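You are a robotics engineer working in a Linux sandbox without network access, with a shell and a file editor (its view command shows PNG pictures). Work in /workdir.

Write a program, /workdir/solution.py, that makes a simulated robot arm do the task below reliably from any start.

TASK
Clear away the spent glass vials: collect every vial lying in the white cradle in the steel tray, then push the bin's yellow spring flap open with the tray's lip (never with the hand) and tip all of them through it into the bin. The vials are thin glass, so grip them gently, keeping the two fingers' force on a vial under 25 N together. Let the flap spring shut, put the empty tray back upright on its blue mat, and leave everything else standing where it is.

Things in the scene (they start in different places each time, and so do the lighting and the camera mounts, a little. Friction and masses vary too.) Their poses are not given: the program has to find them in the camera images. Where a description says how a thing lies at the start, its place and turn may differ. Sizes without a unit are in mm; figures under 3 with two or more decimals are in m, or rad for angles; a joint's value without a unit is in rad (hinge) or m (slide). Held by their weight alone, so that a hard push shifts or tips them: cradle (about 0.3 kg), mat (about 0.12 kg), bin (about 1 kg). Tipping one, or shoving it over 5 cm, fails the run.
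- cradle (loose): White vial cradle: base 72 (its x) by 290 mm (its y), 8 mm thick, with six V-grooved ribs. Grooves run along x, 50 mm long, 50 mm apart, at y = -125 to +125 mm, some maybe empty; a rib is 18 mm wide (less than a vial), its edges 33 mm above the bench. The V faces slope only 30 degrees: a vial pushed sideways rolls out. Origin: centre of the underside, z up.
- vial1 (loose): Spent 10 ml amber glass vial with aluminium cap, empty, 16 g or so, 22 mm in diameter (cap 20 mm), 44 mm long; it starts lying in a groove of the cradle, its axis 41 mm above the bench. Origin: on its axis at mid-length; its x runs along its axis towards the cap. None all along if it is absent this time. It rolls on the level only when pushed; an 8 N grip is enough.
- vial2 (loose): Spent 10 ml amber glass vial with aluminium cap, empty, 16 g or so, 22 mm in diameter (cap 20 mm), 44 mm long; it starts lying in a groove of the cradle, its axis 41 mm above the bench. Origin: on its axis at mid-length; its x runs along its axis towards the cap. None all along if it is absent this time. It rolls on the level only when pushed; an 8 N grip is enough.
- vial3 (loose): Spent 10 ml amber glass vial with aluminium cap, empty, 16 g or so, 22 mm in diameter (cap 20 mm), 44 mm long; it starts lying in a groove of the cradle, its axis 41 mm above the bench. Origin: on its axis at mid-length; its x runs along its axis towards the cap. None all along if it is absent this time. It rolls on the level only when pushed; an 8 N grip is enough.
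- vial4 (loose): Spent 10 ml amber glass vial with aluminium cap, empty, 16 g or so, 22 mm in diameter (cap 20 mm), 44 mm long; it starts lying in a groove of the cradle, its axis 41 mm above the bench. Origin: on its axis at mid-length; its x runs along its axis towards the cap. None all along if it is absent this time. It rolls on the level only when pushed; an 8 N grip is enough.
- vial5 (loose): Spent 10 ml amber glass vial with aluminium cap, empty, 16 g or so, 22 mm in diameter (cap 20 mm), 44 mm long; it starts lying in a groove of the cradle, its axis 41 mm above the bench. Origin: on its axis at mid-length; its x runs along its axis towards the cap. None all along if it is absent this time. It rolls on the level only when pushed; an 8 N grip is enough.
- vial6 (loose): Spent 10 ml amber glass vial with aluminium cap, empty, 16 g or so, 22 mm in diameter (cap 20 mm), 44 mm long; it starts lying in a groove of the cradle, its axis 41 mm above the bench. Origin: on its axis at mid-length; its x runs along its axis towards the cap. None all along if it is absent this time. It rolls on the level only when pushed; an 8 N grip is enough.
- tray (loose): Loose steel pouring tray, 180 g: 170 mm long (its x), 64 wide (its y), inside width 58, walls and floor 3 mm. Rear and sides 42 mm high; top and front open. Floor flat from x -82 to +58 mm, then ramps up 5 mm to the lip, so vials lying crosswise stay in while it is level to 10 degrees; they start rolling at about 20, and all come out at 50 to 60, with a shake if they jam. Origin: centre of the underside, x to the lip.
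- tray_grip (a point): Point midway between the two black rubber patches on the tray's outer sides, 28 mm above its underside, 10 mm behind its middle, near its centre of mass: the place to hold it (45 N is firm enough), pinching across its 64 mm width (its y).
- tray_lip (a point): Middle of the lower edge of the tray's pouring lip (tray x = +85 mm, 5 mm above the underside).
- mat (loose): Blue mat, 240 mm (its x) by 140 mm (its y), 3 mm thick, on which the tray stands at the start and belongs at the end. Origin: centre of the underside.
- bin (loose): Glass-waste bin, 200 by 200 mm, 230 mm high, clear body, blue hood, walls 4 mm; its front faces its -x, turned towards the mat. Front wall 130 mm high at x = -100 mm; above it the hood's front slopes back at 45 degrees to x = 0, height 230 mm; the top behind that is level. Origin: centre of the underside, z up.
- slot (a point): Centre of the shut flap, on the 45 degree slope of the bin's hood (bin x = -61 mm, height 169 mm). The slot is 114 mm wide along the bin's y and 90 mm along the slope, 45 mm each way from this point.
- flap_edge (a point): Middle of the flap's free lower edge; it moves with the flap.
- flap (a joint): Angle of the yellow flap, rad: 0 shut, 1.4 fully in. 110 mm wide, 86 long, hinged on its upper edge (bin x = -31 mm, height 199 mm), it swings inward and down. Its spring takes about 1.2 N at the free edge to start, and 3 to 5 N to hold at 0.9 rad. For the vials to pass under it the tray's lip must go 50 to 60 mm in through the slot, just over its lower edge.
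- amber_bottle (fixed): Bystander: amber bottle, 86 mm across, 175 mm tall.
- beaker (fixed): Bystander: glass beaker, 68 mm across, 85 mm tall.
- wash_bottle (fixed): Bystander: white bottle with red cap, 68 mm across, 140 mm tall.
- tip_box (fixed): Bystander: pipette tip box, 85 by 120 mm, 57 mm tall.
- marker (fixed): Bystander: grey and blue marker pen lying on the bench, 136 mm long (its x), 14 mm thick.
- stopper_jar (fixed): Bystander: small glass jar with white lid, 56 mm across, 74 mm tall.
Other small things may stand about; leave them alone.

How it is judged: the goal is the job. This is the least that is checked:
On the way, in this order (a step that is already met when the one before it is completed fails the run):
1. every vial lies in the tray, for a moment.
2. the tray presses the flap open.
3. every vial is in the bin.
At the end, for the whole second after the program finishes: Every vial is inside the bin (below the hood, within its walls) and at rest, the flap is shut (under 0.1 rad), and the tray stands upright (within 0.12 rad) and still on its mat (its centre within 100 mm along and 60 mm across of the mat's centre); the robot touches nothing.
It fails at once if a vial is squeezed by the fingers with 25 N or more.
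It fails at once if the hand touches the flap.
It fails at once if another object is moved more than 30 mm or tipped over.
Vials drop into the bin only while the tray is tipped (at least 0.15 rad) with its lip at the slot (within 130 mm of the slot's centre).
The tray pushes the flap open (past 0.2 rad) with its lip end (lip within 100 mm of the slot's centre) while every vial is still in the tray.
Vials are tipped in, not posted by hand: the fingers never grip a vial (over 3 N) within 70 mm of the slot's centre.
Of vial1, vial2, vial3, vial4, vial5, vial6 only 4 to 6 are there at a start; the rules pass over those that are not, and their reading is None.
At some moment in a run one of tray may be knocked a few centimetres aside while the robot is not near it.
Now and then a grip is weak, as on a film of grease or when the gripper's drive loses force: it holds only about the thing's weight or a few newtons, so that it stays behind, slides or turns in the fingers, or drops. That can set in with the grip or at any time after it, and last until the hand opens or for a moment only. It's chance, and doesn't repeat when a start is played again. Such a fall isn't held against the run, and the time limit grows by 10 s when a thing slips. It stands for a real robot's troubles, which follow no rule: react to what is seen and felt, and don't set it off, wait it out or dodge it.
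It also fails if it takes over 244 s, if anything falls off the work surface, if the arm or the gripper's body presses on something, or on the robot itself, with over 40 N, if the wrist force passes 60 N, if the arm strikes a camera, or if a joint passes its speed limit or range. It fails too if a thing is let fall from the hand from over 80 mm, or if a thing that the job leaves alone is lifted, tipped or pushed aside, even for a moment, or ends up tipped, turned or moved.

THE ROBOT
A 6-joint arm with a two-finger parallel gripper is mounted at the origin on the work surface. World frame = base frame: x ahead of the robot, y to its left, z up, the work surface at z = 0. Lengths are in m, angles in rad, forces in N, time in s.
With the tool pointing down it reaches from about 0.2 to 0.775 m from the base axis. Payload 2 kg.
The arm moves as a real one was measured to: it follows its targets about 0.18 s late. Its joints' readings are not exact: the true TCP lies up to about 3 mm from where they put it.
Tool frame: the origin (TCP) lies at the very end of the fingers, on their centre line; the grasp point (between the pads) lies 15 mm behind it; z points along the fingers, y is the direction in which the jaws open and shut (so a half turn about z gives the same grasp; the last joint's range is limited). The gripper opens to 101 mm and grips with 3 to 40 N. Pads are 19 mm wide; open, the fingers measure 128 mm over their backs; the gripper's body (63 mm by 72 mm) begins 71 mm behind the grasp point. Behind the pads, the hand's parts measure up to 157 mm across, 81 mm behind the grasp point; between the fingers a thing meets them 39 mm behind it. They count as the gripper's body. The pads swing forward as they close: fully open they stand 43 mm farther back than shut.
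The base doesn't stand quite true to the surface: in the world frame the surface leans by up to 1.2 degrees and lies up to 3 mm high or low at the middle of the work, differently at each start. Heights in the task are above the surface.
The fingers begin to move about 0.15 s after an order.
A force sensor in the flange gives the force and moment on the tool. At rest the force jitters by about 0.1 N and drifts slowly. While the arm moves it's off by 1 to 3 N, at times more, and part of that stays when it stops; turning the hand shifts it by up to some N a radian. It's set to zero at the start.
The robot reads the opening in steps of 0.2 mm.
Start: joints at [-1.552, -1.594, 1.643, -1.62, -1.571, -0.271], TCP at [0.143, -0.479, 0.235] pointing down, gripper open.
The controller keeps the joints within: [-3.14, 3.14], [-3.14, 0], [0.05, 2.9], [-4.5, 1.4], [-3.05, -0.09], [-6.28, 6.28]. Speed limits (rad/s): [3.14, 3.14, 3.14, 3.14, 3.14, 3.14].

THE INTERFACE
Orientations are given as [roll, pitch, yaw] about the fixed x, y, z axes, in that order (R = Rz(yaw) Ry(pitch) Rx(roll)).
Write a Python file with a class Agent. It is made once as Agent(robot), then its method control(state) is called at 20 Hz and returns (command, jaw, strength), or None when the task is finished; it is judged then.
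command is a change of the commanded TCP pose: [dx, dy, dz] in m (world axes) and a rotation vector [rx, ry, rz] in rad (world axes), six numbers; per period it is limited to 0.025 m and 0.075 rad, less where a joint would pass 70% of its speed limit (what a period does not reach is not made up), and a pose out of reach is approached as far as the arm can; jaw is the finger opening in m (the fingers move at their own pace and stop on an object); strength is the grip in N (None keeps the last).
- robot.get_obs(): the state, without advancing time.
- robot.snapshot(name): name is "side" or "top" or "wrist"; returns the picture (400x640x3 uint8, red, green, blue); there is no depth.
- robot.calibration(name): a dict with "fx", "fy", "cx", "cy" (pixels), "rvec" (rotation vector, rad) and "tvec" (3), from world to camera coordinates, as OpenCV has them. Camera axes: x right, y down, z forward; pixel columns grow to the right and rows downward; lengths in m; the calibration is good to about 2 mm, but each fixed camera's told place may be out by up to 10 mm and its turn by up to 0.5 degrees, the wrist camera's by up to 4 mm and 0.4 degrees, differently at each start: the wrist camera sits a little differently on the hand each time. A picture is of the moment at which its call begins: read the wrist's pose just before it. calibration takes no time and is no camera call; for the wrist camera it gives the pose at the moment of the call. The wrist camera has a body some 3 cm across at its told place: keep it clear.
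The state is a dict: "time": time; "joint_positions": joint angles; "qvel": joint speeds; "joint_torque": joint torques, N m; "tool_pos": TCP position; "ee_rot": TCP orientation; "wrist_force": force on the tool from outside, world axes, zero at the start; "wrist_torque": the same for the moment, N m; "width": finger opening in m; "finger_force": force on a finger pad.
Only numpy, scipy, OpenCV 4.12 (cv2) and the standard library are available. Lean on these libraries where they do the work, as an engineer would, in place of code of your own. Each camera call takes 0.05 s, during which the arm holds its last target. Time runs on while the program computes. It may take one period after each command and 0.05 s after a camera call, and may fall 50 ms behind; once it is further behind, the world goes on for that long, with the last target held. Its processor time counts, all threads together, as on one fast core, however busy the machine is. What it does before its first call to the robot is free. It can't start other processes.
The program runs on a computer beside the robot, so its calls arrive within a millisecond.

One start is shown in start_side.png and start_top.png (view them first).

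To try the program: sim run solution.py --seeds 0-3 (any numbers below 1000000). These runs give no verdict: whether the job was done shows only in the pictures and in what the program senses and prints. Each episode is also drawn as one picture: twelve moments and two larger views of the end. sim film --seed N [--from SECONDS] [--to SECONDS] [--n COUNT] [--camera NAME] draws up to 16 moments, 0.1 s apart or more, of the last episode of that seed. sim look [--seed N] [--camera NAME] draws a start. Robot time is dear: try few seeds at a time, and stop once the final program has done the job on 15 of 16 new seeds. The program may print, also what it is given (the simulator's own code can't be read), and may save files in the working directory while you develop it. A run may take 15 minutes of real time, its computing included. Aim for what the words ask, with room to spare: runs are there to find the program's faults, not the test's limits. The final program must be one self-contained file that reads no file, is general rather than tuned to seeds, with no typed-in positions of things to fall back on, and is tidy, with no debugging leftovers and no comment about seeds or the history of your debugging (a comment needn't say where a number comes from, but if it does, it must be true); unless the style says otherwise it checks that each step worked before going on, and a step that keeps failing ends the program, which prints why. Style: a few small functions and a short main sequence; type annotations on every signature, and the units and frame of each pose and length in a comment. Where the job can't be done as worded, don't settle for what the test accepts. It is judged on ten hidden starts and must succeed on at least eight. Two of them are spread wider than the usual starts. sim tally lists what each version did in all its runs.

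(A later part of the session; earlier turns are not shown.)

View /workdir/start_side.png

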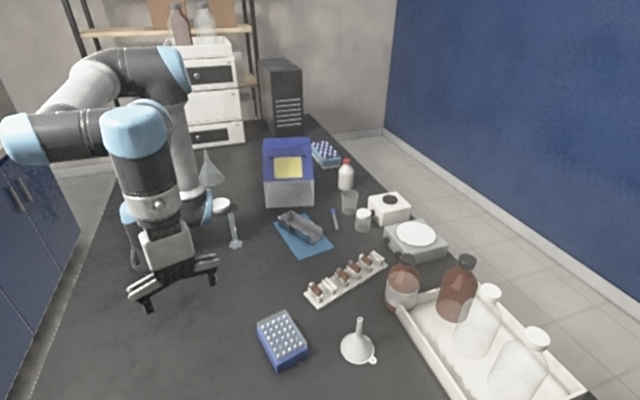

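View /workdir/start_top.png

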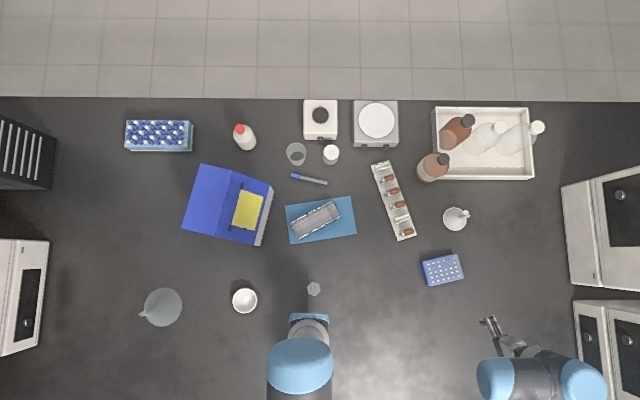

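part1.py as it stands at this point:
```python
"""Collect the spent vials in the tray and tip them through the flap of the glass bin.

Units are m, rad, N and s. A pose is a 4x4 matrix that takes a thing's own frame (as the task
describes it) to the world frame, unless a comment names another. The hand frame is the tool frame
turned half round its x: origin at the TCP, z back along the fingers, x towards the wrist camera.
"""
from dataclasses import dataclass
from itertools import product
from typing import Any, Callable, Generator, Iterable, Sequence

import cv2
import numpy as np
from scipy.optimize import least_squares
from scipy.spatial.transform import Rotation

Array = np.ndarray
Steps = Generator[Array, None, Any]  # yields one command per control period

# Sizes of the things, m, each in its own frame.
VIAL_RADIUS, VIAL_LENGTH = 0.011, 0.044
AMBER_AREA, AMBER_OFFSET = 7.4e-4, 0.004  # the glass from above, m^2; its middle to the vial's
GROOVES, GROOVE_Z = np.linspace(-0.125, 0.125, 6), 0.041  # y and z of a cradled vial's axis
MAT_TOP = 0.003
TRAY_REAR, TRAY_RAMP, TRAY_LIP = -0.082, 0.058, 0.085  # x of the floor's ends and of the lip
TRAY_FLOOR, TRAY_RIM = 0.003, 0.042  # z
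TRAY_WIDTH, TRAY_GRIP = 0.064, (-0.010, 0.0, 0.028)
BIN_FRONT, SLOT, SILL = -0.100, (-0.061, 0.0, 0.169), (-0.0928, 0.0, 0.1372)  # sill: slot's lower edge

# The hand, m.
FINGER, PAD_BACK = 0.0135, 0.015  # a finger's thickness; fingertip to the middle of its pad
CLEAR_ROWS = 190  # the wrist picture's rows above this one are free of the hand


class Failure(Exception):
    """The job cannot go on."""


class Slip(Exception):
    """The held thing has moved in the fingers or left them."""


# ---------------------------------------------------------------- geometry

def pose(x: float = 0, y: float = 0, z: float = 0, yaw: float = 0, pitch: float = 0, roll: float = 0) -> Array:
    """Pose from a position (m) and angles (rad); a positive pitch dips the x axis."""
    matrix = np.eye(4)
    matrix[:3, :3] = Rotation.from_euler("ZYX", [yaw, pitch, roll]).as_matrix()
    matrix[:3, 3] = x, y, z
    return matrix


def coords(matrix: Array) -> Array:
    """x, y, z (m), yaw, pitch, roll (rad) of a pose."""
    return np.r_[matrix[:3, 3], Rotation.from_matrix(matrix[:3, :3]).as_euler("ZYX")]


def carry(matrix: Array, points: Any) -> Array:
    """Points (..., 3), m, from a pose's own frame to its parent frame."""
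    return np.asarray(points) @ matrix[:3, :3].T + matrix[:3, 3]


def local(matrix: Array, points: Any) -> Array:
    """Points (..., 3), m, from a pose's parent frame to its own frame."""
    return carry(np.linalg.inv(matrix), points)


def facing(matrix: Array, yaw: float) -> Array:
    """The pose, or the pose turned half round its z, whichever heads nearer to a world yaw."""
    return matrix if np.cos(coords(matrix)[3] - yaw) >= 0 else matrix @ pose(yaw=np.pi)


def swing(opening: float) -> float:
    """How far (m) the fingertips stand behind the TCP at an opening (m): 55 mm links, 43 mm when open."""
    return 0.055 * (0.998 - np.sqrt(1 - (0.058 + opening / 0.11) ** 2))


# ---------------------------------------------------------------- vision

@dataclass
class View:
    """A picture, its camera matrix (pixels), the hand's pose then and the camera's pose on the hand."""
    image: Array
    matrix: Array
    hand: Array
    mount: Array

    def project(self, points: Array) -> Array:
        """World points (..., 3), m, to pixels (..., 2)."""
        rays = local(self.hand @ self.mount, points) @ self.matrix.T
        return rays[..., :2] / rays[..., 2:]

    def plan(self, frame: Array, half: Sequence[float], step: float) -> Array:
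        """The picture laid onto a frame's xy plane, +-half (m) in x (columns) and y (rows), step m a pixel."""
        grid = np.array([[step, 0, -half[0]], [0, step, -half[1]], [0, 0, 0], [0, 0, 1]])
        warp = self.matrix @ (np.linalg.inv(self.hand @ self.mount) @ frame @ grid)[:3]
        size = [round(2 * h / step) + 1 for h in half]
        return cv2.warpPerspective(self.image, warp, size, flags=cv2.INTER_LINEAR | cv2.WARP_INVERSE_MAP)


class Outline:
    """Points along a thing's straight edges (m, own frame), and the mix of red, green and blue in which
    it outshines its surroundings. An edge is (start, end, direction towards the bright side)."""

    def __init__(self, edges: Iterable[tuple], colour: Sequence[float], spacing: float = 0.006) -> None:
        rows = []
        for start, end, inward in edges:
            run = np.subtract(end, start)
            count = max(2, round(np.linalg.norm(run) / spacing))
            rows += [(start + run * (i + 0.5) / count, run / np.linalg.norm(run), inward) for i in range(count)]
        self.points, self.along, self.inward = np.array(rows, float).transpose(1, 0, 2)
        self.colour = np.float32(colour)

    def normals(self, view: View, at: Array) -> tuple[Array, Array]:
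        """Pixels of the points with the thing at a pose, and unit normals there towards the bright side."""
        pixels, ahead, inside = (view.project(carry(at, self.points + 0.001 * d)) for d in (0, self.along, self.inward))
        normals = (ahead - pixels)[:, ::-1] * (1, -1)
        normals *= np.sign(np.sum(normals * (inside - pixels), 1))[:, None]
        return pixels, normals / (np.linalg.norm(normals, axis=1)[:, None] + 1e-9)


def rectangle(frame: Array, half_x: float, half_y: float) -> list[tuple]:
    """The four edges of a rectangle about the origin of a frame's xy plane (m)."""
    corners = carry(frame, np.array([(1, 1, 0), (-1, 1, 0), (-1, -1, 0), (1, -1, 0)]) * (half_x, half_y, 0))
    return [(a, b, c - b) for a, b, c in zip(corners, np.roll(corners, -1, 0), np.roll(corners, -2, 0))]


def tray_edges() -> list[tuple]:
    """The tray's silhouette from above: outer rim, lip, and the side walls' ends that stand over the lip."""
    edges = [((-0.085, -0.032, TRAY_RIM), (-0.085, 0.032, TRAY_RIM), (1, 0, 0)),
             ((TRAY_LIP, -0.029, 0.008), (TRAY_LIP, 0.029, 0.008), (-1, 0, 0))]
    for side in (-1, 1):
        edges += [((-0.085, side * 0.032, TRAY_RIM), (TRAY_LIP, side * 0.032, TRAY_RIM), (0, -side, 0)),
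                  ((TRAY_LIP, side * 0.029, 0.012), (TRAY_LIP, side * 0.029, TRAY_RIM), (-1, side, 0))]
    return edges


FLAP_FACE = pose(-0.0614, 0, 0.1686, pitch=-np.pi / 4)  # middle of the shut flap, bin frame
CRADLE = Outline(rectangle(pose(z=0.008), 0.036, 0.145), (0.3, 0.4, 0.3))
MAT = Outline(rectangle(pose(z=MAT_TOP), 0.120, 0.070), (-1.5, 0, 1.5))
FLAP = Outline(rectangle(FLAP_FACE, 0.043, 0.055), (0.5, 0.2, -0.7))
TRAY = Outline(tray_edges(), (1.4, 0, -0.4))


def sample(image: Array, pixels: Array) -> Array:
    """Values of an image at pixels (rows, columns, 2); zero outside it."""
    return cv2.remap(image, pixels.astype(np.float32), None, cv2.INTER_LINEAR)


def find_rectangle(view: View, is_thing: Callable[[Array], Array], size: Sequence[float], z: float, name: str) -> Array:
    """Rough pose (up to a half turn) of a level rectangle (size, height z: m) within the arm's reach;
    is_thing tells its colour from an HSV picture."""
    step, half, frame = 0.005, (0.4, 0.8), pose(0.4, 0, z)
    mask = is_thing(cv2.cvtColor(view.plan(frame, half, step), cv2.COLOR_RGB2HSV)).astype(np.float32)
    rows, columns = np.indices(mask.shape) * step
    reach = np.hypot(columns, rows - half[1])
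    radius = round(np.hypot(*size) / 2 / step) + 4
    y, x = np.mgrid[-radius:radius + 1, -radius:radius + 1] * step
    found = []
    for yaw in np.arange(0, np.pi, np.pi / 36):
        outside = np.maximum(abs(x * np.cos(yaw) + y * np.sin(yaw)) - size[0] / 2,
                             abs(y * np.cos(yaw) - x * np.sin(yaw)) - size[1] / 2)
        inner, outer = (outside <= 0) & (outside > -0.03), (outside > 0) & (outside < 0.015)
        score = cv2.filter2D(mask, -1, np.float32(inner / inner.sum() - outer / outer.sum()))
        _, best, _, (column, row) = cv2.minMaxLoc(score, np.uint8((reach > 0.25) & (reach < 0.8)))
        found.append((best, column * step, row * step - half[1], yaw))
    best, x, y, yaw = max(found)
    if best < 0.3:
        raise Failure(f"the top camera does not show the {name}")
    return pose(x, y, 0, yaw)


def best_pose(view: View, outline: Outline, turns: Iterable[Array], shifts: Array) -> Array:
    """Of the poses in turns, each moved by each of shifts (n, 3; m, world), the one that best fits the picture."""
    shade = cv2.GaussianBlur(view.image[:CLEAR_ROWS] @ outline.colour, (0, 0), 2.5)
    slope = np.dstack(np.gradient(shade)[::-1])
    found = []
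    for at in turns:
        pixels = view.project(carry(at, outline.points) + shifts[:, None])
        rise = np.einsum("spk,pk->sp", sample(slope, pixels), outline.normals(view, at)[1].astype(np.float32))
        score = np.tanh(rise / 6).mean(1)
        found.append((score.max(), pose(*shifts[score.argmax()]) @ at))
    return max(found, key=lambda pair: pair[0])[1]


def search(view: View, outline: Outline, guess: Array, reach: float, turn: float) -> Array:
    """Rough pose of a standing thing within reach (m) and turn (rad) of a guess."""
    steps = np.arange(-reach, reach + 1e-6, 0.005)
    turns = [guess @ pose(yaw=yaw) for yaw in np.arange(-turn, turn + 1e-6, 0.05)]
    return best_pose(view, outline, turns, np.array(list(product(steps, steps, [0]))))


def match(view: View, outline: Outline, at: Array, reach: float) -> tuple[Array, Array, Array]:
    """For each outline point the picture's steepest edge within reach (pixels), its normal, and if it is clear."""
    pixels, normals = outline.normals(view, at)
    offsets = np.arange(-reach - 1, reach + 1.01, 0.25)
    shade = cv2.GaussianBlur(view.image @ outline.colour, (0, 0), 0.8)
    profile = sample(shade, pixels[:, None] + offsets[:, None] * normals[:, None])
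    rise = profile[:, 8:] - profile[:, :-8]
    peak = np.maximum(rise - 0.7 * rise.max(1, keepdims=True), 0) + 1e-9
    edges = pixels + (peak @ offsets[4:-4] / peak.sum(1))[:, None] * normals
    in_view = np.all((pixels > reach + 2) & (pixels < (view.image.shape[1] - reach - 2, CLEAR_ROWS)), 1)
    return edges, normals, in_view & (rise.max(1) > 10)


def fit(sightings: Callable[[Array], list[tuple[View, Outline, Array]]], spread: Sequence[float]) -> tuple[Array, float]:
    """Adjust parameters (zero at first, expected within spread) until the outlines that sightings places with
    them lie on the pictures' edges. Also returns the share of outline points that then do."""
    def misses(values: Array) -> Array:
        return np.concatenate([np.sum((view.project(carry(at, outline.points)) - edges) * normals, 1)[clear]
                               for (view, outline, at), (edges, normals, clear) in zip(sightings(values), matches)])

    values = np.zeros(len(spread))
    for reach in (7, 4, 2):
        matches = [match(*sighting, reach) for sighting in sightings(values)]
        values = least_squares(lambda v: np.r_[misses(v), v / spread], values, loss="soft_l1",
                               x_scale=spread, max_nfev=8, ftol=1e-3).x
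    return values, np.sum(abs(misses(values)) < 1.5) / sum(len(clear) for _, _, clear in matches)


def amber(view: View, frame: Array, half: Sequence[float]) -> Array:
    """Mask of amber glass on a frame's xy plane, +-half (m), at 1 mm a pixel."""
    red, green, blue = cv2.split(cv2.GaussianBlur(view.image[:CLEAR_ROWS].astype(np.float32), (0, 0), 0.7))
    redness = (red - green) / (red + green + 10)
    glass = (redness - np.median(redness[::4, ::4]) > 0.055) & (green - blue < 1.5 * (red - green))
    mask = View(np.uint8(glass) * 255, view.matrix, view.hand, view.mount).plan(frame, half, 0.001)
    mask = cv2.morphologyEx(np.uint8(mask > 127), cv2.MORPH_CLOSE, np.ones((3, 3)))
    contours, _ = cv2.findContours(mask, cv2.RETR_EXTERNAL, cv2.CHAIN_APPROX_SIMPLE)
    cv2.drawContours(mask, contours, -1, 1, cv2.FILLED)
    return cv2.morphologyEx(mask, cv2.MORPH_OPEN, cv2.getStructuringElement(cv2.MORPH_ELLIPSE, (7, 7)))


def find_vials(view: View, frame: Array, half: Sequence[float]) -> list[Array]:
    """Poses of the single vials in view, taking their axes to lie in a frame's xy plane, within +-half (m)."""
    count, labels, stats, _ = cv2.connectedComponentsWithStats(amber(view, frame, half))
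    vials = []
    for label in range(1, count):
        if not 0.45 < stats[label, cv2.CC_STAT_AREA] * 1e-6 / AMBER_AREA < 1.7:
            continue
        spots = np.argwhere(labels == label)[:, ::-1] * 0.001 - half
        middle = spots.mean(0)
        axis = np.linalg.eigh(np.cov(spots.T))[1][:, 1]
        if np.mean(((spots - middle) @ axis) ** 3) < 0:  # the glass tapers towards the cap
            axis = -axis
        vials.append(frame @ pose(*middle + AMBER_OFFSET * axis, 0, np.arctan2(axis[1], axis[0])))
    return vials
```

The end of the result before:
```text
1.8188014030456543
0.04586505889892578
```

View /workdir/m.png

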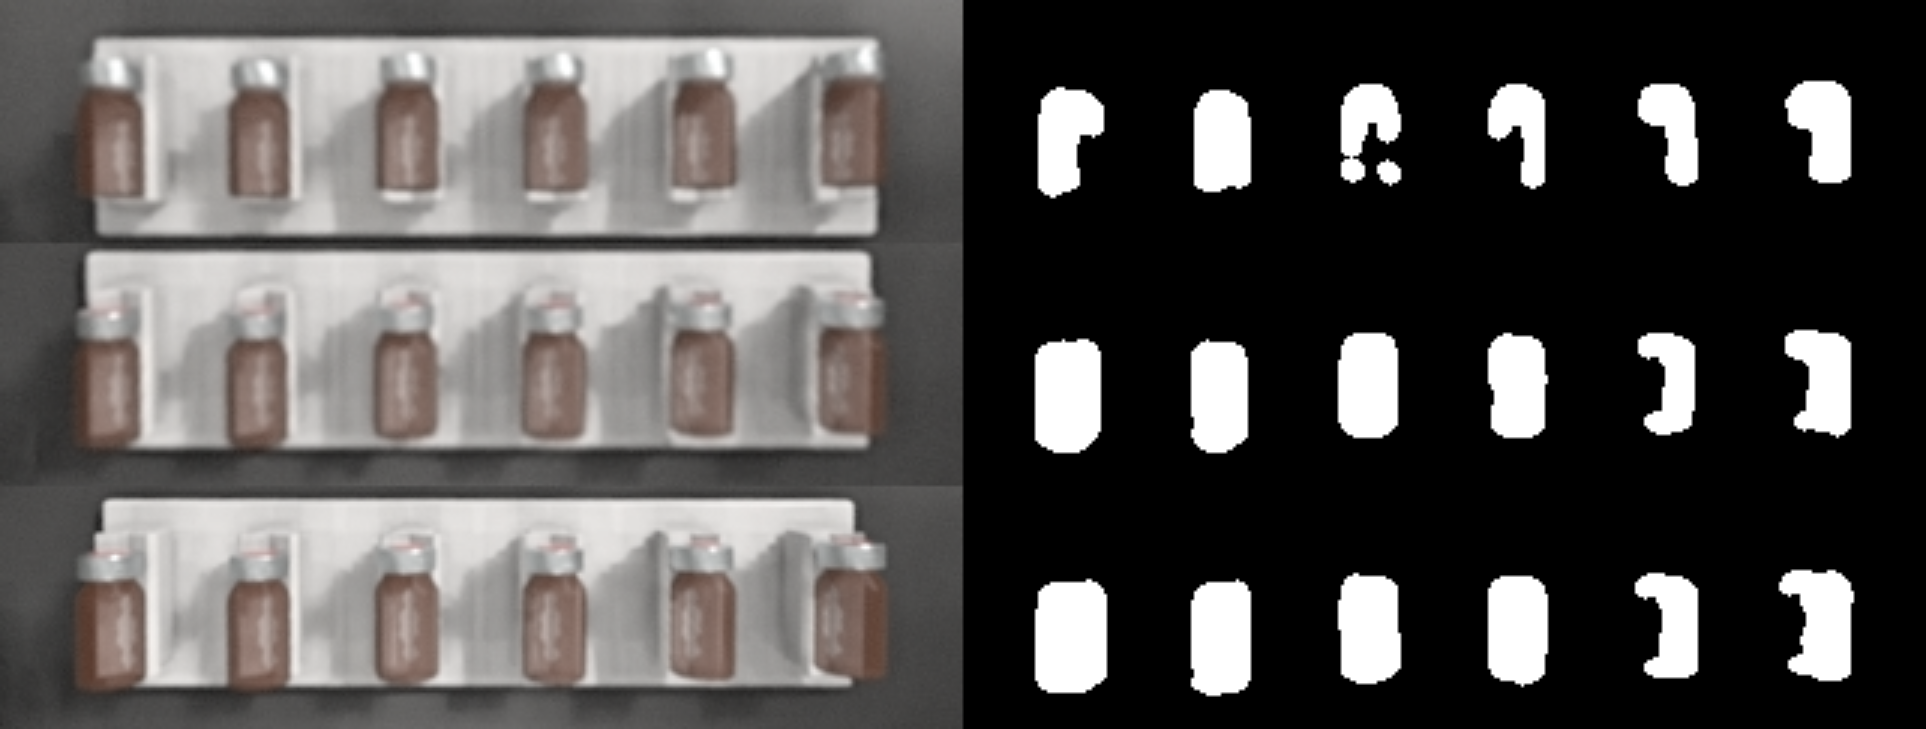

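```bash
cd /workdir; cat > t3.py <<'E'
import numpy as np
H=np.array([-31,199.]);E=np.array([-92.8,137.2])
def st(ph,d,lift=5):
    ph=np.radians(ph);a=np.array([np.cos(ph),-np.sin(ph)]);n=np.array([np.sin(ph),np.cos(ph)])
    P=[E+a*d+n*(lift+z) for z in (5,8,42)]
    r=[(np.arctan2(p[0]-H[0],H[1]-p[1])+np.pi/4,np.linalg.norm(p-H),p) for p in P]
    r=[x for x in r if x[1]<86] or r[-1:]
    th,L,p=max(r,key=lambda x:x[0]); th=max(th,0)
    F=(.103+.363*th)/L*1000; b=th-np.pi/4; fx,fz=F*np.cos(b),F*np.sin(b)
    M=(fx*p[1]+fz*(100-p[0]))/1000
    u=np.array([np.sin(b),-np.cos(b)]); s=np.clip((P[1]-H)@u,0,86); gap=np.linalg.norm(H+u*s-P[1])
    return f'{th:4.2f}/{fx:3.1f}N/{M:4.2f}/{gap:2.0f}'
print('flap angle / horizontal force / tipping moment (0.98 tips) / gap; stiffest spring')
print('   ',*[f'{d:^18}' for d in (25,30,35,40,45,50,55,60,65)])
for ph in (0,10,20,30,40,45,50,55,60): print(f'{ph:3}',*[st(ph,d)+' ' for d in (25,30,35,40,45,50,55,60,65)])
E
python3 t3.py
```

```text
flap angle / horizontal force / tipping moment (0.98 tips) / gap; stiffest spring
            25                 30                 35                 40                 45                 50                 55                 60                 65        
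  0 0.17/2.1N/0.06/ 2  0.23/2.6N/0.12/ 2  0.31/3.3N/0.21/ 1  0.39/4.0N/0.33/ 1  0.47/4.8N/0.48/ 1  0.56/5.6N/0.65/ 1  0.65/6.5N/0.83/ 0  0.75/7.2N/1.03/ 0  1.00/30.0N/6.36/ 7 
 10 0.22/2.3N/0.09/ 1  0.29/2.9N/0.16/ 1  0.37/3.4N/0.25/ 1  0.45/4.0N/0.35/ 0  0.53/4.6N/0.46/ 0  0.61/5.2N/0.59/ 0  0.81/15.8N/2.79/ 7  0.99/17.1N/3.41/13  1.15/16.9N/3.71/18 
 20 0.27/2.5N/0.11/ 1  0.34/2.9N/0.17/ 0  0.41/3.4N/0.25/ 0  0.53/8.8N/1.16/ 3  0.68/10.5N/1.60/ 8  0.82/11.5N/1.95/13  0.95/11.9N/2.19/17  1.06/11.8N/2.30/20  1.15/11.4N/2.32/22 
 30 0.33/5.3N/0.49/ 2  0.46/6.7N/0.76/ 7  0.58/7.8N/1.03/11  0.70/8.6N/1.25/14  0.80/9.0N/1.42/17  0.89/9.2N/1.53/20  0.98/9.1N/1.58/22  1.05/8.8N/1.58/24  1.11/8.5N/1.55/25 
 40 0.50/6.2N/0.71/14  0.60/6.8N/0.87/17  0.69/7.2N/0.99/19  0.77/7.4N/1.07/21  0.84/7.4N/1.12/23  0.90/7.3N/1.14/25  0.96/7.1N/1.13/26  1.01/6.9N/1.11/27  1.05/6.7N/1.08/28 
 45 0.55/6.2N/0.74/18  0.64/6.6N/0.85/20  0.71/6.8N/0.92/22  0.78/6.8N/0.96/24  0.84/6.7N/0.98/25  0.89/6.6N/0.98/26  0.94/6.4N/0.96/28  0.98/6.2N/0.94/29  1.01/6.0N/0.91/30 
 50 0.60/6.1N/0.74/21  0.67/6.2N/0.80/23  0.73/6.3N/0.83/25  0.78/6.2N/0.85/26  0.83/6.1N/0.85/27  0.88/6.0N/0.84/28  0.91/5.8N/0.82/29  0.95/5.6N/0.79/31  0.98/5.4N/0.76/33 
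 55 0.62/5.8N/0.70/24  0.68/5.8N/0.73/26  0.73/5.8N/0.75/27  0.78/5.7N/0.75/28  0.82/5.6N/0.74/29  0.86/5.4N/0.72/30  0.89/5.3N/0.69/32  0.92/5.1N/0.67/33  0.94/4.9N/0.64/36 
 60 0.64/5.5N/0.65/27  0.69/5.5N/0.66/28  0.73/5.4N/0.66/29  0.77/5.2N/0.65/30  0.80/5.1N/0.63/31  0.83/5.0N/0.61/32  0.86/4.8N/0.59/34  0.88/4.6N/0.56/36  0.91/4.5N/0.53/39
```

```bash
cd /workdir; python3 - <<'E'
s=open('part1.py').read()
s=s[:s.index('def amber(')]
s=s.replace('''FLAP_FACE = pose(-0.0614, 0, 0.1686, pitch=-np.pi / 4)  # middle of the shut flap, bin frame''','''FLAP_FACE = pose(-0.0614, 0, 0.1686, pitch=-np.pi / 4) @ pose(z=0.0015)  # the shut flap's face, bin frame''')
s=s.replace('''    edges = [((-0.085, -0.032, TRAY_RIM), (-0.085, 0.032, TRAY_RIM), (1, 0, 0)),
''','''    edges = [((-0.085, -0.032, TRAY_RIM), (-0.085, 0.032, TRAY_RIM), (1, 0, 0)),
             ((TRAY_REAR, -0.026, TRAY_RIM), (TRAY_REAR, 0.026, TRAY_RIM), (-1, 0, 0)),
''').replace("outer rim, lip, and","outer rim, the rear rim's inner edge, lip, and")
s=s.replace('''CLEAR_ROWS = 190''','''LEAN = 0.58  # rad; the hand leans back on the tray by this much, to clear the bin's hood when it tips
BITE = 0.006  # how far the fingertips reach below a vial's axis
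VIAL_GRIP, TRAY_HOLD = 8.0, 40.0  # N
CARRY_Z, OVER_BIN_Z = 0.105, 0.28  # TCP heights for carrying a vial and for passing over everything
PERIOD = 0.05  # s
CLEAR_ROWS = 190''')
s+='''def amber(view: View, frame: Array, half: Sequence[float]) -> Array:
    """Mask of amber glass on a frame's xy plane, +-half (m), at 1 mm a pixel."""
    red, green, blue = cv2.split(cv2.GaussianBlur(view.image[:CLEAR_ROWS].astype(np.float32), (0, 0), 0.7))
    warmth = (2 * red - green - blue) / (red + green + blue + 15)
    warmth -= np.median(warmth[::4, ::4].clip(-0.03, 0.06))  # the tint of the light
    glass = (warmth > 0.065) & (warmth < 0.7) & (green - blue < 1.5 * (red - green) + 3)
    mask = View(np.uint8(glass) * 255, view.matrix, view.hand, view.mount).plan(frame, half, 0.001)
    mask = cv2.morphologyEx(np.uint8(mask > 127), cv2.MORPH_CLOSE, np.ones((3, 3)))
    contours, _ = cv2.findContours(mask, cv2.RETR_EXTERNAL, cv2.CHAIN_APPROX_SIMPLE)
    cv2.drawContours(mask, contours, -1, 1, cv2.FILLED)
    return cv2.morphologyEx(mask, cv2.MORPH_OPEN, np.ones((4, 4)), anchor=(2, 2)) if False else \\
        cv2.morphologyEx(mask, cv2.MORPH_OPEN, cv2.getStructuringElement(cv2.MORPH_ELLIPSE, (5, 5)))


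def find_glass(view: View, frame: Array, half: Sequence[float]) -> list[Array]:
    """Poses (up to a half turn) of vial-sized patches of amber, taken to lie on a frame's xy plane within +-half (m)."""
    contours, _ = cv2.findContours(amber(view, frame, half), cv2.RETR_EXTERNAL, cv2.CHAIN_APPROX_SIMPLE)
    found = []
    for contour in contours:
        m = cv2.moments(cv2.convexHull(contour))
        if 0.45 < m["m00"] * 1e-6 / AMBER_AREA < 1.8:
            x, y = np.array([m["m10"], m["m01"]]) / m["m00"] * 0.001 - half
            found.append(frame @ pose(x, y, 0, np.arctan2(2 * m["mu11"], m["mu20"] - m["mu02"]) / 2))
    return found


def whole_vial(view: View, glass: Array) -> Array:
    """Pose of the vial whose glass lies at a pose: the cap is at the end that stands out from the ground."""
    patch = view.plan(glass, (0.035, 0.02), 0.001).astype(np.float32)
    ground = np.median(np.vstack([patch[0], patch[-1], patch[:, 0], patch[:, -1]]), 0)
    behind, ahead = (np.linalg.norm(patch[14:27, column:column + 5] - ground, axis=2).mean() for column in (11, 55))
    return glass @ pose(AMBER_OFFSET if ahead > behind else -AMBER_OFFSET)


def cradled_vials(view: View, cradle: Array) -> list[Array]:
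    """Poses of the vials that lie properly in the cradle's grooves."""
    vials = []
    for glass in find_glass(view, cradle @ pose(z=GROOVE_Z), (0.05, 0.17)):
        x, y, _, yaw = coords(np.linalg.inv(cradle) @ glass)[:4]
        groove = GROOVES[np.argmin(abs(GROOVES - y))]
        if abs(y - groove) < 0.005 and abs(np.sin(yaw)) < 0.35 and abs(x) < 0.02:
            vials.append(cradle @ pose(x - np.clip(x, -AMBER_OFFSET, AMBER_OFFSET), groove, GROOVE_Z))
    return vials


@dataclass
class Load:
    """What lies in the tray: the number of vials, the length (m) they cover, and how far forward (tray x, m)."""
    count: int
    length: float
    front: float


def tray_load(view: View, tray: Array) -> Load:
    """Measure the vials in the tray."""
    mask = amber(view, tray @ pose(z=TRAY_FLOOR + VIAL_RADIUS), (0.095, 0.03))
    covered = np.flatnonzero(mask.sum(0) > 8) * 0.001 - 0.095
    return Load(round(mask.sum() * 1e-6 / AMBER_AREA), len(covered) * 0.001, covered.max(initial=TRAY_REAR))


# ---------------------------------------------------------------- the arm

class Arm:
    """Smooth moves of the hand, the fingers, and the cameras."""

    def __init__(self, robot: Any) -> None:
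        self.robot, self.state = robot, robot.get_obs()
        self.target = self.hand()  # the commanded pose
        self.jaw, self.strength = 0.036, VIAL_GRIP
        self.held = 0.0  # width (m) of the thing in the fingers
        self.mount = np.linalg.inv(self.target) @ self.camera("wrist")[1]  # camera in the hand frame

    def hand(self) -> Array:
        """The hand's measured pose."""
        roll, pitch, yaw = self.state["ee_rot"]
        return pose(*self.state["tool_pos"], yaw, pitch, roll - np.pi)

    def force(self) -> Array:
        """Force on the hand, N, world axes."""
        return np.array(self.state["wrist_force"])

    def camera(self, name: str) -> tuple[Array, Array]:
        """A camera's matrix (pixels) and its told pose."""
        told = self.robot.calibration(name)
        inverse = pose(*np.ravel(told["tvec"]))
        inverse[:3, :3] = Rotation.from_rotvec(np.ravel(told["rvec"])).as_matrix()
        return np.array([[told["fx"], 0, told["cx"]], [0, told["fy"], told["cy"]], [0, 0, 1]]), np.linalg.inv(inverse)

    def view(self, name: str = "wrist") -> View:
        """Take a picture."""
        self.state = self.robot.get_obs()
        matrix, told = self.camera(name)
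        hand, mount = (self.hand(), self.mount) if name == "wrist" else (np.eye(4), told)
        return View(self.robot.snapshot(name), matrix, hand, mount)

    def step(self, target: Array) -> Steps:
        """One period towards a nearby pose."""
        turn = Rotation.from_matrix(target[:3, :3] @ self.target[:3, :3].T).as_rotvec()
        shift, self.target = target[:3, 3] - self.target[:3, 3], target
        yield np.r_[shift, turn]
        if self.state["width"] < self.held - 0.008:
            self.held = 0.0
            raise Slip("it left the fingers")

    def wait(self, seconds: float) -> Steps:
        """Hold still."""
        for _ in range(round(seconds / PERIOD)):
            yield from self.step(self.target)

    def move(self, *goals: Array, speed: float = 0.3, turn: float = 1.1, settle: float = 0.3) -> Steps:
        """Move through poses without stopping, at up to speed (m/s) and turn (rad/s), then settle (s)."""
        knots = np.array([coords(p) for p in (self.target, *goals)])
        legs = np.diff(knots, axis=0)
        times = np.maximum(np.linalg.norm(legs[:, :3], axis=1) / speed, np.linalg.norm(legs[:, 3:], axis=1) / turn)
        times = np.r_[0, np.cumsum(times + 1e-6)]
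        pace = np.convolve(np.ones(int(times[-1] / PERIOD) + 1), np.ones(6))
        for time in np.cumsum(pace) / pace.sum() * times[-1]:
            yield from self.step(pose(*(np.interp(time, times, column) for column in knots.T)))
        yield from self.wait(settle)
        if settle and np.linalg.norm(self.hand()[:3, 3] - self.target[:3, 3]) > 0.008:
            raise Failure(f"the arm did not reach {self.target[:3, 3].round(3)}")

    def rise(self, z: float, speed: float = 0.3) -> Steps:
        """Go straight up to a TCP height (m), if lower."""
        if z > self.target[2, 3] + 0.001:
            yield from self.move(pose(z=z - self.target[2, 3]) @ self.target, speed=speed, settle=0)

    def travel(self, goal: Array, z: float, speed: float = 0.3, settle: float = 0.3) -> Steps:
        """Go to a pose, moving sideways only at a TCP height of z (m) or more."""
        above = [pose(z=z - p[2, 3]) @ p for p in (self.target, goal) if p[2, 3] < z]
        yield from self.move(*above, goal, speed=speed, settle=settle)

    def lower(self, distance: float, speed: float, limit: float) -> Steps:
        """Go down by a distance (m) at a speed (m/s). On feeling limit (N) stop pressing and return True."""
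        start, rest = self.target, self.force()[2]
        for depth in np.r_[np.arange(0, distance, speed * PERIOD)[1:], [distance] * 6]:
            yield from self.step(pose(z=-depth) @ start)
            if self.force()[2] - rest > limit:
                yield from self.step(pose(z=self.hand()[2, 3] - start[2, 3]) @ start)
                return True
        return False

    def fingers(self, jaw: float, strength: float | None = None) -> Steps:
        """Order an opening (m) and a grip (N), and wait until the fingers stand still."""
        self.held, self.jaw, self.strength = 0.0, jaw, strength or self.strength
        yield from self.wait(0.25)
        for _ in range(20):
            before = self.state["width"]
            yield from self.wait(2 * PERIOD)
            if abs(self.state["width"] - before) < 0.0005:
                return

    def grip(self, width: float, strength: float) -> Steps:
        """Close on a thing of a width (m) with a strength (N); raises Slip if it is not there."""
        yield from self.fingers(max(width - 0.02, 0.0), strength)
        if not -0.005 < self.state["width"] - width < 0.006:
            raise Slip(f"the fingers closed to {self.state['width'] * 1000:.0f} mm")
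        self.held = width

    def viewpoint(self, point: Array, yaw: float, height: float, aside: float = 0.0) -> Array:
        """Hand pose that puts the camera height (m) over a world point and aside (m) along the hand's x,
        with the point in the middle of the picture's clear rows."""
        camera = pose(*point, yaw) @ pose(aside, 0, height, pitch=np.arctan2(aside, height) - 0.1)
        return camera @ pose(*-self.mount[:3, 3])

    def look(self, point: Array, yaw: float, height: float, aside: float = 0.0, z: float = CARRY_Z) -> Steps:
        """Travel at z (m) or higher to a viewpoint and return the view from there."""
        yield from self.travel(self.viewpoint(point, yaw, height, aside), z)
        return self.view()


# ---------------------------------------------------------------- finding things

@dataclass
class Scene:
    """World poses of the things, and the tray's load when last seen."""
    cradle: Array
    mat: Array
    bin: Array
    tray: Array
    load: Load


def heading(at: Array) -> float:
    """World yaw of a pose, rad."""
    return coords(at)[3]


def rough_poses(top: View) -> tuple[Array, Array, Array]:
    """Cradle, mat and bin from the top camera, each with its x towards the bin's side."""
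    cradle = find_rectangle(top, lambda p: np.where(p[..., 1] < 50, p[..., 2] > 140, p[..., 0] < 20),
                            (0.076, 0.29), 0.015, "cradle")
    mat = find_rectangle(top, lambda p: cv2.inRange(p, (94, 55, 60), (108, 255, 255)) > 0, (0.24, 0.14), MAT_TOP, "mat")
    flap = find_rectangle(top, lambda p: cv2.inRange(p, (14, 70, 100), (40, 255, 255)) > 0, (0.07, 0.11), SLOT[2], "flap")
    x, y = flap[:2, 3] - mat[:2, 3]
    flap = facing(flap, np.arctan2(y, x))
    return facing(cradle, heading(flap)), facing(mat, heading(flap)), flap @ pose(-SLOT[0])


def survey(arm: Arm) -> Steps:
    """See cradle, bin and mat from several sides, and fit their poses together with the bench's lean and
    the wrist camera's true place. Returns the scene and a view from straight over the cradle."""
    things = list(rough_poses(arm.view("top")))
    outlines, middles = (CRADLE, MAT, FLAP), ((0, 0, 0.02), (0, 0, 0), SLOT)
    views = []
    for index, turn, height, aside, z in ((0, np.pi, 0.36, 0.06, 0.2), (0, 0, 0.36, 0.06, 0.2), (0, 0, 0.29, 0, 0),
                                          (2, 0, 0.27, 0, OVER_BIN_Z), (2, 0, 0.24, -0.13, 0.24),
                                          (1, -np.pi / 2, 0.38, 0.05, 0.22), (1, -np.pi / 2, 0.33, -0.05, 0)):
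        view = yield from arm.look(carry(things[index], middles[index]), heading(things[index]) + turn, height, aside, z)
        things[index] = search(view, outlines[index], things[index], 0.035, 0.25)
        views.append((view, index))

    def model(values: Array) -> tuple[Array, list[Array]]:
        bench = pose(0.5, 0, values[6], 0, values[7], values[8]) @ pose(-0.5)
        return (pose(*arm.mount[:3, 3]) @ pose(*values[:6]) @ pose(*-arm.mount[:3, 3]) @ arm.mount,
                [bench @ thing @ pose(x, y, 0, yaw) for thing, (x, y, yaw) in zip(things, values[9:].reshape(3, 3))])

    def sightings(values: Array) -> list[tuple[View, Outline, Array]]:
        mount, poses = model(values)
        return [(View(view.image, view.matrix, view.hand, mount), outlines[i], poses[i]) for view, i in views]

    spread = [0.001] * 3 + [0.001] * 3 + [0.001, 0.004, 0.004] + [0.02, 0.02, 0.1] * 3
    values, share = fit(sightings, spread, (14, 8, 4, 2))
    if share < 0.6:
        raise Failure("the wrist camera's pictures do not agree with cradle, mat and bin")
    overhead = sightings(values)[2][0]
    arm.mount, (cradle, mat, bin_) = model(values)
    return Scene(cradle, mat, bin_, mat @ pose(z=MAT_TOP), Load(0, 0, TRAY_REAR)), overhead


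def fit_tray(view: View, guess: Array, reach: float, turn: float) -> tuple[Array, float]:
    """Pose of the standing tray within reach (m) and turn (rad) of a guess, and the share of its outline seen."""
    rough = search(view, TRAY, guess, reach, turn)
    values, share = fit(lambda v: [(view, TRAY, rough @ pose(v[0], v[1], 0, v[2]))], (0.02, 0.02, 0.1))
    return rough @ pose(values[0], values[1], 0, values[2]), share


def look_at_tray(arm: Arm, scene: Scene, lost: bool = False) -> Steps:
    """Measure the tray and its load from straight above; lost means that it may have moved far or turned round."""
    for _ in range(5):
        guess = scene.tray
        yaw = heading(facing(guess @ pose(yaw=np.pi / 2), 0))
        view = yield from arm.look(carry(guess, (0, 0, TRAY_RIM)), yaw, 0.36 if lost else 0.24)
        tray, share = fit_tray(view, guess, 0.09 if lost else 0.06, np.pi / 2 if lost else 0.6)
        scene.tray, share = max((tray, share), fit_tray(view, tray @ pose(yaw=np.pi), 0.02, 0.05), key=lambda t: t[1])
        x, y, _, turn = coords(np.linalg.inv(guess) @ scene.tray)[:4]
        if not lost and share > 0.6 and np.hypot(x, y) < 0.012 and abs(np.sin(turn)) < 0.15:
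            scene.load = tray_load(view, scene.tray)
            return
        lost = share < 0.45
        if lost:
            scene.tray = guess
    raise Failure("the tray is not to be seen standing upright")


def feel_height(arm: Arm, scene: Scene) -> Steps:
    """Touch the tray's floor and correct all heights, which pictures give only to a few mm. Returns the change (m)."""
    floor = facing(scene.tray @ pose(z=TRAY_FLOOR, yaw=np.pi / 2), 0)
    arm.jaw = 0.0
    yield from arm.travel(floor @ pose(z=0.010), CARRY_Z, speed=0.2, settle=0.4)
    if not (yield from arm.lower(0.02, 0.008, 3.0)):
        raise Failure("the fingers found no floor in the tray")
    change = pose(z=arm.target[2, 3] - floor[2, 3])
    arm.mount = change @ arm.mount
    scene.cradle, scene.mat, scene.bin, scene.tray = (change @ p for p in (scene.cradle, scene.mat, scene.bin, scene.tray))
    return change


# ---------------------------------------------------------------- vials

def pick(arm: Arm, grasp: Array, width: float) -> Steps:
    """Take a vial by its middle; grasp is the hand's pose with the TCP there, width (m) what the fingers span."""
    arm.jaw, arm.strength = width + 0.014, VIAL_GRIP
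    yield from arm.travel(grasp @ pose(z=0.016), CARRY_Z)
    if (yield from arm.lower(0.016 + BITE + swing(width), 0.03, 5.0)):
        raise Slip("the fingers landed on something")
    yield from arm.grip(width, VIAL_GRIP)
    yield from arm.rise(grasp[2, 3] + 0.015, speed=0.08)


def lay_in_tray(arm: Arm, scene: Scene) -> Steps:
    """Lay the held vial crosswise ahead of the others, rolling them to the rear with the back of a finger."""
    yield from look_at_tray(arm, scene)
    lead = FINGER + VIAL_RADIUS  # from the back of a finger to the held vial's axis
    end = max(TRAY_REAR + scene.load.length + lead + 0.005, -0.025)
    start = max(scene.load.front + lead + 0.005, end)

    def spot(x: float, gap: float) -> Array:
        ramp = np.interp(x, (TRAY_RAMP, TRAY_LIP), (0, 0.005))
        z = TRAY_FLOOR + ramp + gap + VIAL_RADIUS - BITE - swing(2 * VIAL_RADIUS)
        return facing(scene.tray @ pose(x, 0, z, np.pi / 2), 0)

    yield from arm.travel(spot(start, 0.027), 0.07, speed=0.2, settle=0.2)
    yield from arm.lower(0.025, 0.04, 4.0)
    if end < start:
        yield from arm.move(arm.target @ np.linalg.inv(spot(start, 0)) @ spot(end, 0), speed=0.05, settle=0.2)
    yield from arm.fingers(0.028)
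    yield from arm.rise(arm.target[2, 3] + 0.025, speed=0.1)


def collect(arm: Arm, scene: Scene, vials: list[Array]) -> Steps:
    """Move the vials at these poses to the tray."""
    for vial in vials:
        yield from pick(arm, facing(vial, heading(scene.cradle)), 2 * VIAL_RADIUS)
        yield from lay_in_tray(arm, scene)
    yield from look_at_tray(arm, scene)


# ---------------------------------------------------------------- the tray

def measure_hold(arm: Arm, hold: Array) -> Array:
    """The tray's pose in the hand frame, given the last one; raises Slip if it is not seen there."""
    view = arm.view()
    pivot = pose(z=PAD_BACK + swing(TRAY_WIDTH))

    def moved(x: float, z: float, pitch: float) -> Array:
        return view.hand @ pivot @ pose(x, 0, z, pitch=pitch) @ np.linalg.inv(pivot) @ hold

    values, share = fit(lambda v: [(view, TRAY, moved(*v) @ pose(y=0))], (0.003, 0.003, 0.05))
    print("hold", values.round(4), round(share, 2))
    return hold


def take_tray(arm: Arm, scene: Scene, lean: float) -> Steps:
    """Grip the tray by its rubber patches, leaning back by lean (rad). Returns its pose in the hand frame."""
    grasp = scene.tray @ pose(*TRAY_GRIP, pitch=-lean) @ pose(z=-PAD_BACK - swing(TRAY_WIDTH))
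    arm.jaw = TRAY_WIDTH + 0.02
    yield from arm.travel(pose(z=0.03) @ grasp, CARRY_Z)
    if (yield from arm.lower(0.03, 0.035, 6.0)):
        raise Slip("the hand landed on something")
    yield from arm.grip(TRAY_WIDTH, TRAY_HOLD)
    hold = measure_hold(arm, np.linalg.inv(grasp) @ scene.tray)
    yield from arm.move(pose(z=0.02) @ grasp, speed=0.06)
    return measure_hold(arm, hold)


def in_slot(scene: Scene, tilt: float, depth: float) -> Array:
    """Pose of the tray dipped by tilt (degrees), 5 mm over the slot's sill, its lip depth (m) past it."""
    return scene.bin @ pose(*SILL, pitch=np.radians(tilt)) @ pose(depth - TRAY_LIP, 0, 0.005)


def pour(arm: Arm, scene: Scene, hold: Array) -> Steps:
    """Open the flap with the lip, tip the vials through and come out level."""
    def hand(tilt: float, depth: float, up: float = 0.0) -> Array:
        return pose(z=up) @ in_slot(scene, tilt, depth) @ np.linalg.inv(hold)

    ready = hand(-3, -0.05, 0.01)
    yield from arm.rise(ready[2, 3], speed=0.15)
    yield from arm.move(ready, speed=0.2, turn=0.8)
    measure_hold(arm, hold)
    yield from arm.move(hand(-2, -0.015), hand(0, 0.035), speed=0.06)
    measure_hold(arm, hold)
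    way = [hand(*knot) for knot in ((10, 0.032), (20, 0.029), (30, 0.026), (40, 0.026), (50, 0.03), (55, 0.042))]
    yield from arm.move(*way, hand(55, 0.058), speed=0.06, turn=0.45, settle=0.6)
    measure_hold(arm, hold)
    yield from arm.move(*[hand(55, 0.05), hand(55, 0.058)] * 2, speed=0.06, settle=0.4)
    measure_hold(arm, hold)
    yield from arm.move(*way[::-1], hand(0, 0.03), speed=0.08, turn=0.6, settle=0)
    yield from arm.move(hand(-2, -0.015), ready, speed=0.08)
    return measure_hold(arm, hold)


def put_tray(arm: Arm, scene: Scene, hold: Array) -> Steps:
    """Stand the held tray on the middle of its mat and let go."""
    scene.tray = facing(scene.mat @ pose(z=MAT_TOP), heading(arm.target))
    yield from arm.travel(pose(z=0.008) @ scene.tray @ np.linalg.inv(hold), arm.target[2, 3], speed=0.15)
    yield from arm.lower(0.014, 0.01, 4.0)
    yield from arm.fingers(TRAY_WIDTH + 0.02)
    yield from arm.rise(CARRY_Z, speed=0.15)
    arm.jaw = 0.036


# ---------------------------------------------------------------- the job

def job(arm: Arm) -> Steps:
    """The main sequence."""
    scene, overhead = yield from survey(arm)
    yield from look_at_tray(arm, scene, lost=True)
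    vials = cradled_vials(overhead, scene.cradle)
    change = yield from feel_height(arm, scene)
    yield from collect(arm, scene, [change @ vial for vial in vials])
    hold = yield from take_tray(arm, scene, LEAN)
    hold = yield from pour(arm, scene, hold)
    yield from put_tray(arm, scene, hold)
    yield from look_at_tray(arm, scene)


class Agent:
    """Runs the job one control period at a time."""

    def __init__(self, robot: Any) -> None:
        self.arm = Arm(robot)
        self.steps = job(self.arm)

    def control(self, state: dict) -> tuple[Array, float, float] | None:
        self.arm.state = state
        try:
            command = next(self.steps, None)
        except (Failure, Slip) as reason:
            print(f"Stopped: {reason}")
            return None
        return None if command is None else (command, self.arm.jaw, self.arm.strength)
'''
s=s.replace('''    return cv2.morphologyEx(mask, cv2.MORPH_OPEN, np.ones((4, 4)), anchor=(2, 2)) if False else \\
        cv2''','    return cv2')
s=s.replace('''spread: Sequence[float]) -> tuple[Array, float]:''','''spread: Sequence[float],
        reaches: Sequence[int] = (7, 4, 2)) -> tuple[Array, float]:''').replace("for reach in (7, 4, 2):","for reach in reaches:")
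open('solution.py','w').write(s)
E
cat > hook.py <<'E'

# ---- development harness (not part of the solution)
import pickle, os, inspect, sys
np.set_printoptions(precision=4,suppress=True,linewidth=170)
_A=Agent; _L={'views':[],'tr':[],'ev':[]}; _arm=[None]
def _p(*a): print('%6.1f'%_arm[0].state['time'],*a)
def _fmt(x):
    if isinstance(x,np.ndarray): return coords(x) if x.shape==(4,4) else x
    if isinstance(x,(tuple,list)): return [_fmt(y) for y in x]
    if isinstance(x,(View,Scene)): return '.'
    if isinstance(x,float): return round(float(x),3)
    return x
def _wrap(name,after=None):
    if name not in globals(): return
    f=globals()[name]
    if inspect.isgeneratorfunction(f):
        def g(*a,**k):
            _L['ev'].append((_arm[0].state['time'],name))
            try: r=yield from f(*a,**k)
            except Slip as e: _p(name,'SLIP',e); raise
            if after: _p(name,after(r,*a))
            return r
    else:
        def g(*a,**k):
            r=f(*a,**k)
            if after: _p(name,after(r,*a))
            return r
    globals()[name]=g
def _sv(r,arm):
    _L['scene']=dict(vars(r[0]),load=None); return (arm.mount[:3,3],*[coords(x) for x in (r[0].cradle,r[0].mat,r[0].bin)])
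_wrap('survey',_sv); _wrap('feel_height',lambda r,*a:r[2,3].round(4))
_ft=fit_tray; _sh=[]
def fit_tray(*a):
    r=_ft(*a); _sh.append(round(float(r[1]),2)); return r
def _lt(r,arm,s,*a):
    o=(coords(s.tray)[[0,1,3]],s.load.count,round(s.load.length,3),round(float(s.load.front),3),list(_sh)); _sh.clear(); return o
_wrap('look_at_tray',_lt)
_wrap('cradled_vials',lambda r,v,c:np.array([local(c,x[:3,3])[:2] for x in r]).T.round(4).tolist())
for n in ('pick','lay_in_tray','take_tray','pour','put_tray'): _wrap(n)
for n in ('find_stray','find_loose'): _wrap(n,lambda r,*a:_fmt(r))
_v=Arm.view
def _view(s,name='wrist'):
    v=_v(s,name); _L['views'].append((s.state['time'],v.image,v.matrix,v.hand,v.mount,sys._getframe(1).f_code.co_name)); return v
Arm.view=_view
class Agent(_A):
    def __init__(s,robot):
        super().__init__(robot); _arm[0]=s.arm
    def control(s,st):
        _L['tr'].append(np.r_[st['time'],st['tool_pos'],st['ee_rot'][1:],st['wrist_force'],st['width'],st['finger_force'],st['wrist_torque'],st['joint_positions']])
        try: r=super().control(st)
        except Exception:
            import traceback; print(traceback.format_exc()); r=None
        if r is not None and 'inject' in globals(): r=inject(s.arm,st,r)
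        if r is None:
            n='d/run_%08x.pk'%(int(_L['views'][0][1].sum())); _L['tr']=np.array(_L['tr']); pickle.dump(_L,open(n,'wb')); print(n)
        return r
E
cat solution.py hook.py > dev.py; sim run dev.py --seeds 0
```

```text
seed 0: ran (106.14 s, 1.84 s of it while the program computed)
  peaks (forces smoothed over 0.04 s; joint_speed as a share of its limit): {'wrist_N': 9.4, 'joint_speed': 0.54}
  printed:
      14.8 survey (array([ 0.0857, -0.0106,  0.1699]), array([ 0.528 , -0.1735,  0.0006,  1.3759, -0.0119,  0.0208]), array([ 0.5669,  0.128 ,  0.0046,  1.5627, -0.0156,  0.0182]), array([ 0.4557,  0.4318,  0.0114,  1.4013, -0.0125,  0.0204]))
      17.4 look_at_tray (array([0.567 , 0.1215, 1.8227]), 0, 0.0, -0.082, [1.0, 0.75, 0.96, 0.6])
      17.4 cradled_vials [[-0.0, -0.0037, -0.0, -0.0, -0.0007, -0.0], [0.125, 0.075, 0.025, -0.025, -0.075, -0.125]]
      20.2 feel_height 0.001
      26.1 look_at_tray (array([0.5673, 0.1214, 1.8218]), 0, 0.0, -0.082, [0.96, 0.61])
      34.9 look_at_tray (array([0.5674, 0.1215, 1.8205]), 1, 0.021, -0.015, [0.96, 0.59])
      45.6 look_at_tray (array([0.5787, 0.086 , 1.8211]), 2, 0.043, 0.007, [0.95, 0.65, 0.96, 0.61])
      55.7 look_at_tray (array([0.5788, 0.0861, 1.8214]), 3, 0.066, 0.001, [0.96, 0.7])
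      65.2 look_at_tray (array([0.5788, 0.086 , 1.8218]), 4, 0.088, 0.024, [0.95, 0.7])
      74.8 look_at_tray (array([0.5788, 0.0861, 1.8207]), 5, 0.109, 0.045, [0.94, 0.69])
      79.8 look_at_tray (array([0.5789, 0.0861, 1.8207]), 6, 0.131, 0.065, [0.95, 0.7])
    hold [-0.0046 -0.0032 -0.0721] 0.26
    hold [-0.0046 -0.0032 -0.072 ] 0.26
    hold [-0.0126  0.0046 -0.0063] 0.08
    hold [-0.0075 -0.0043 -0.1247] 0.15
    hold [ 0.0013  0.0025 -0.0242] 0.03
    hold [-0.001  -0.0016  0.0176] 0.02
    hold [-0.013   0.0027 -0.0476] 0.11
     104.7 look_at_tray (array([0.5653, 0.1279, 1.5622]), 0, 0.0, -0.082, [0.93, 0.76])
    d/run_05aa3a9e.pk
seed 0 drawn, picture: /workdir/pics/film_3_0.png
1 run
```

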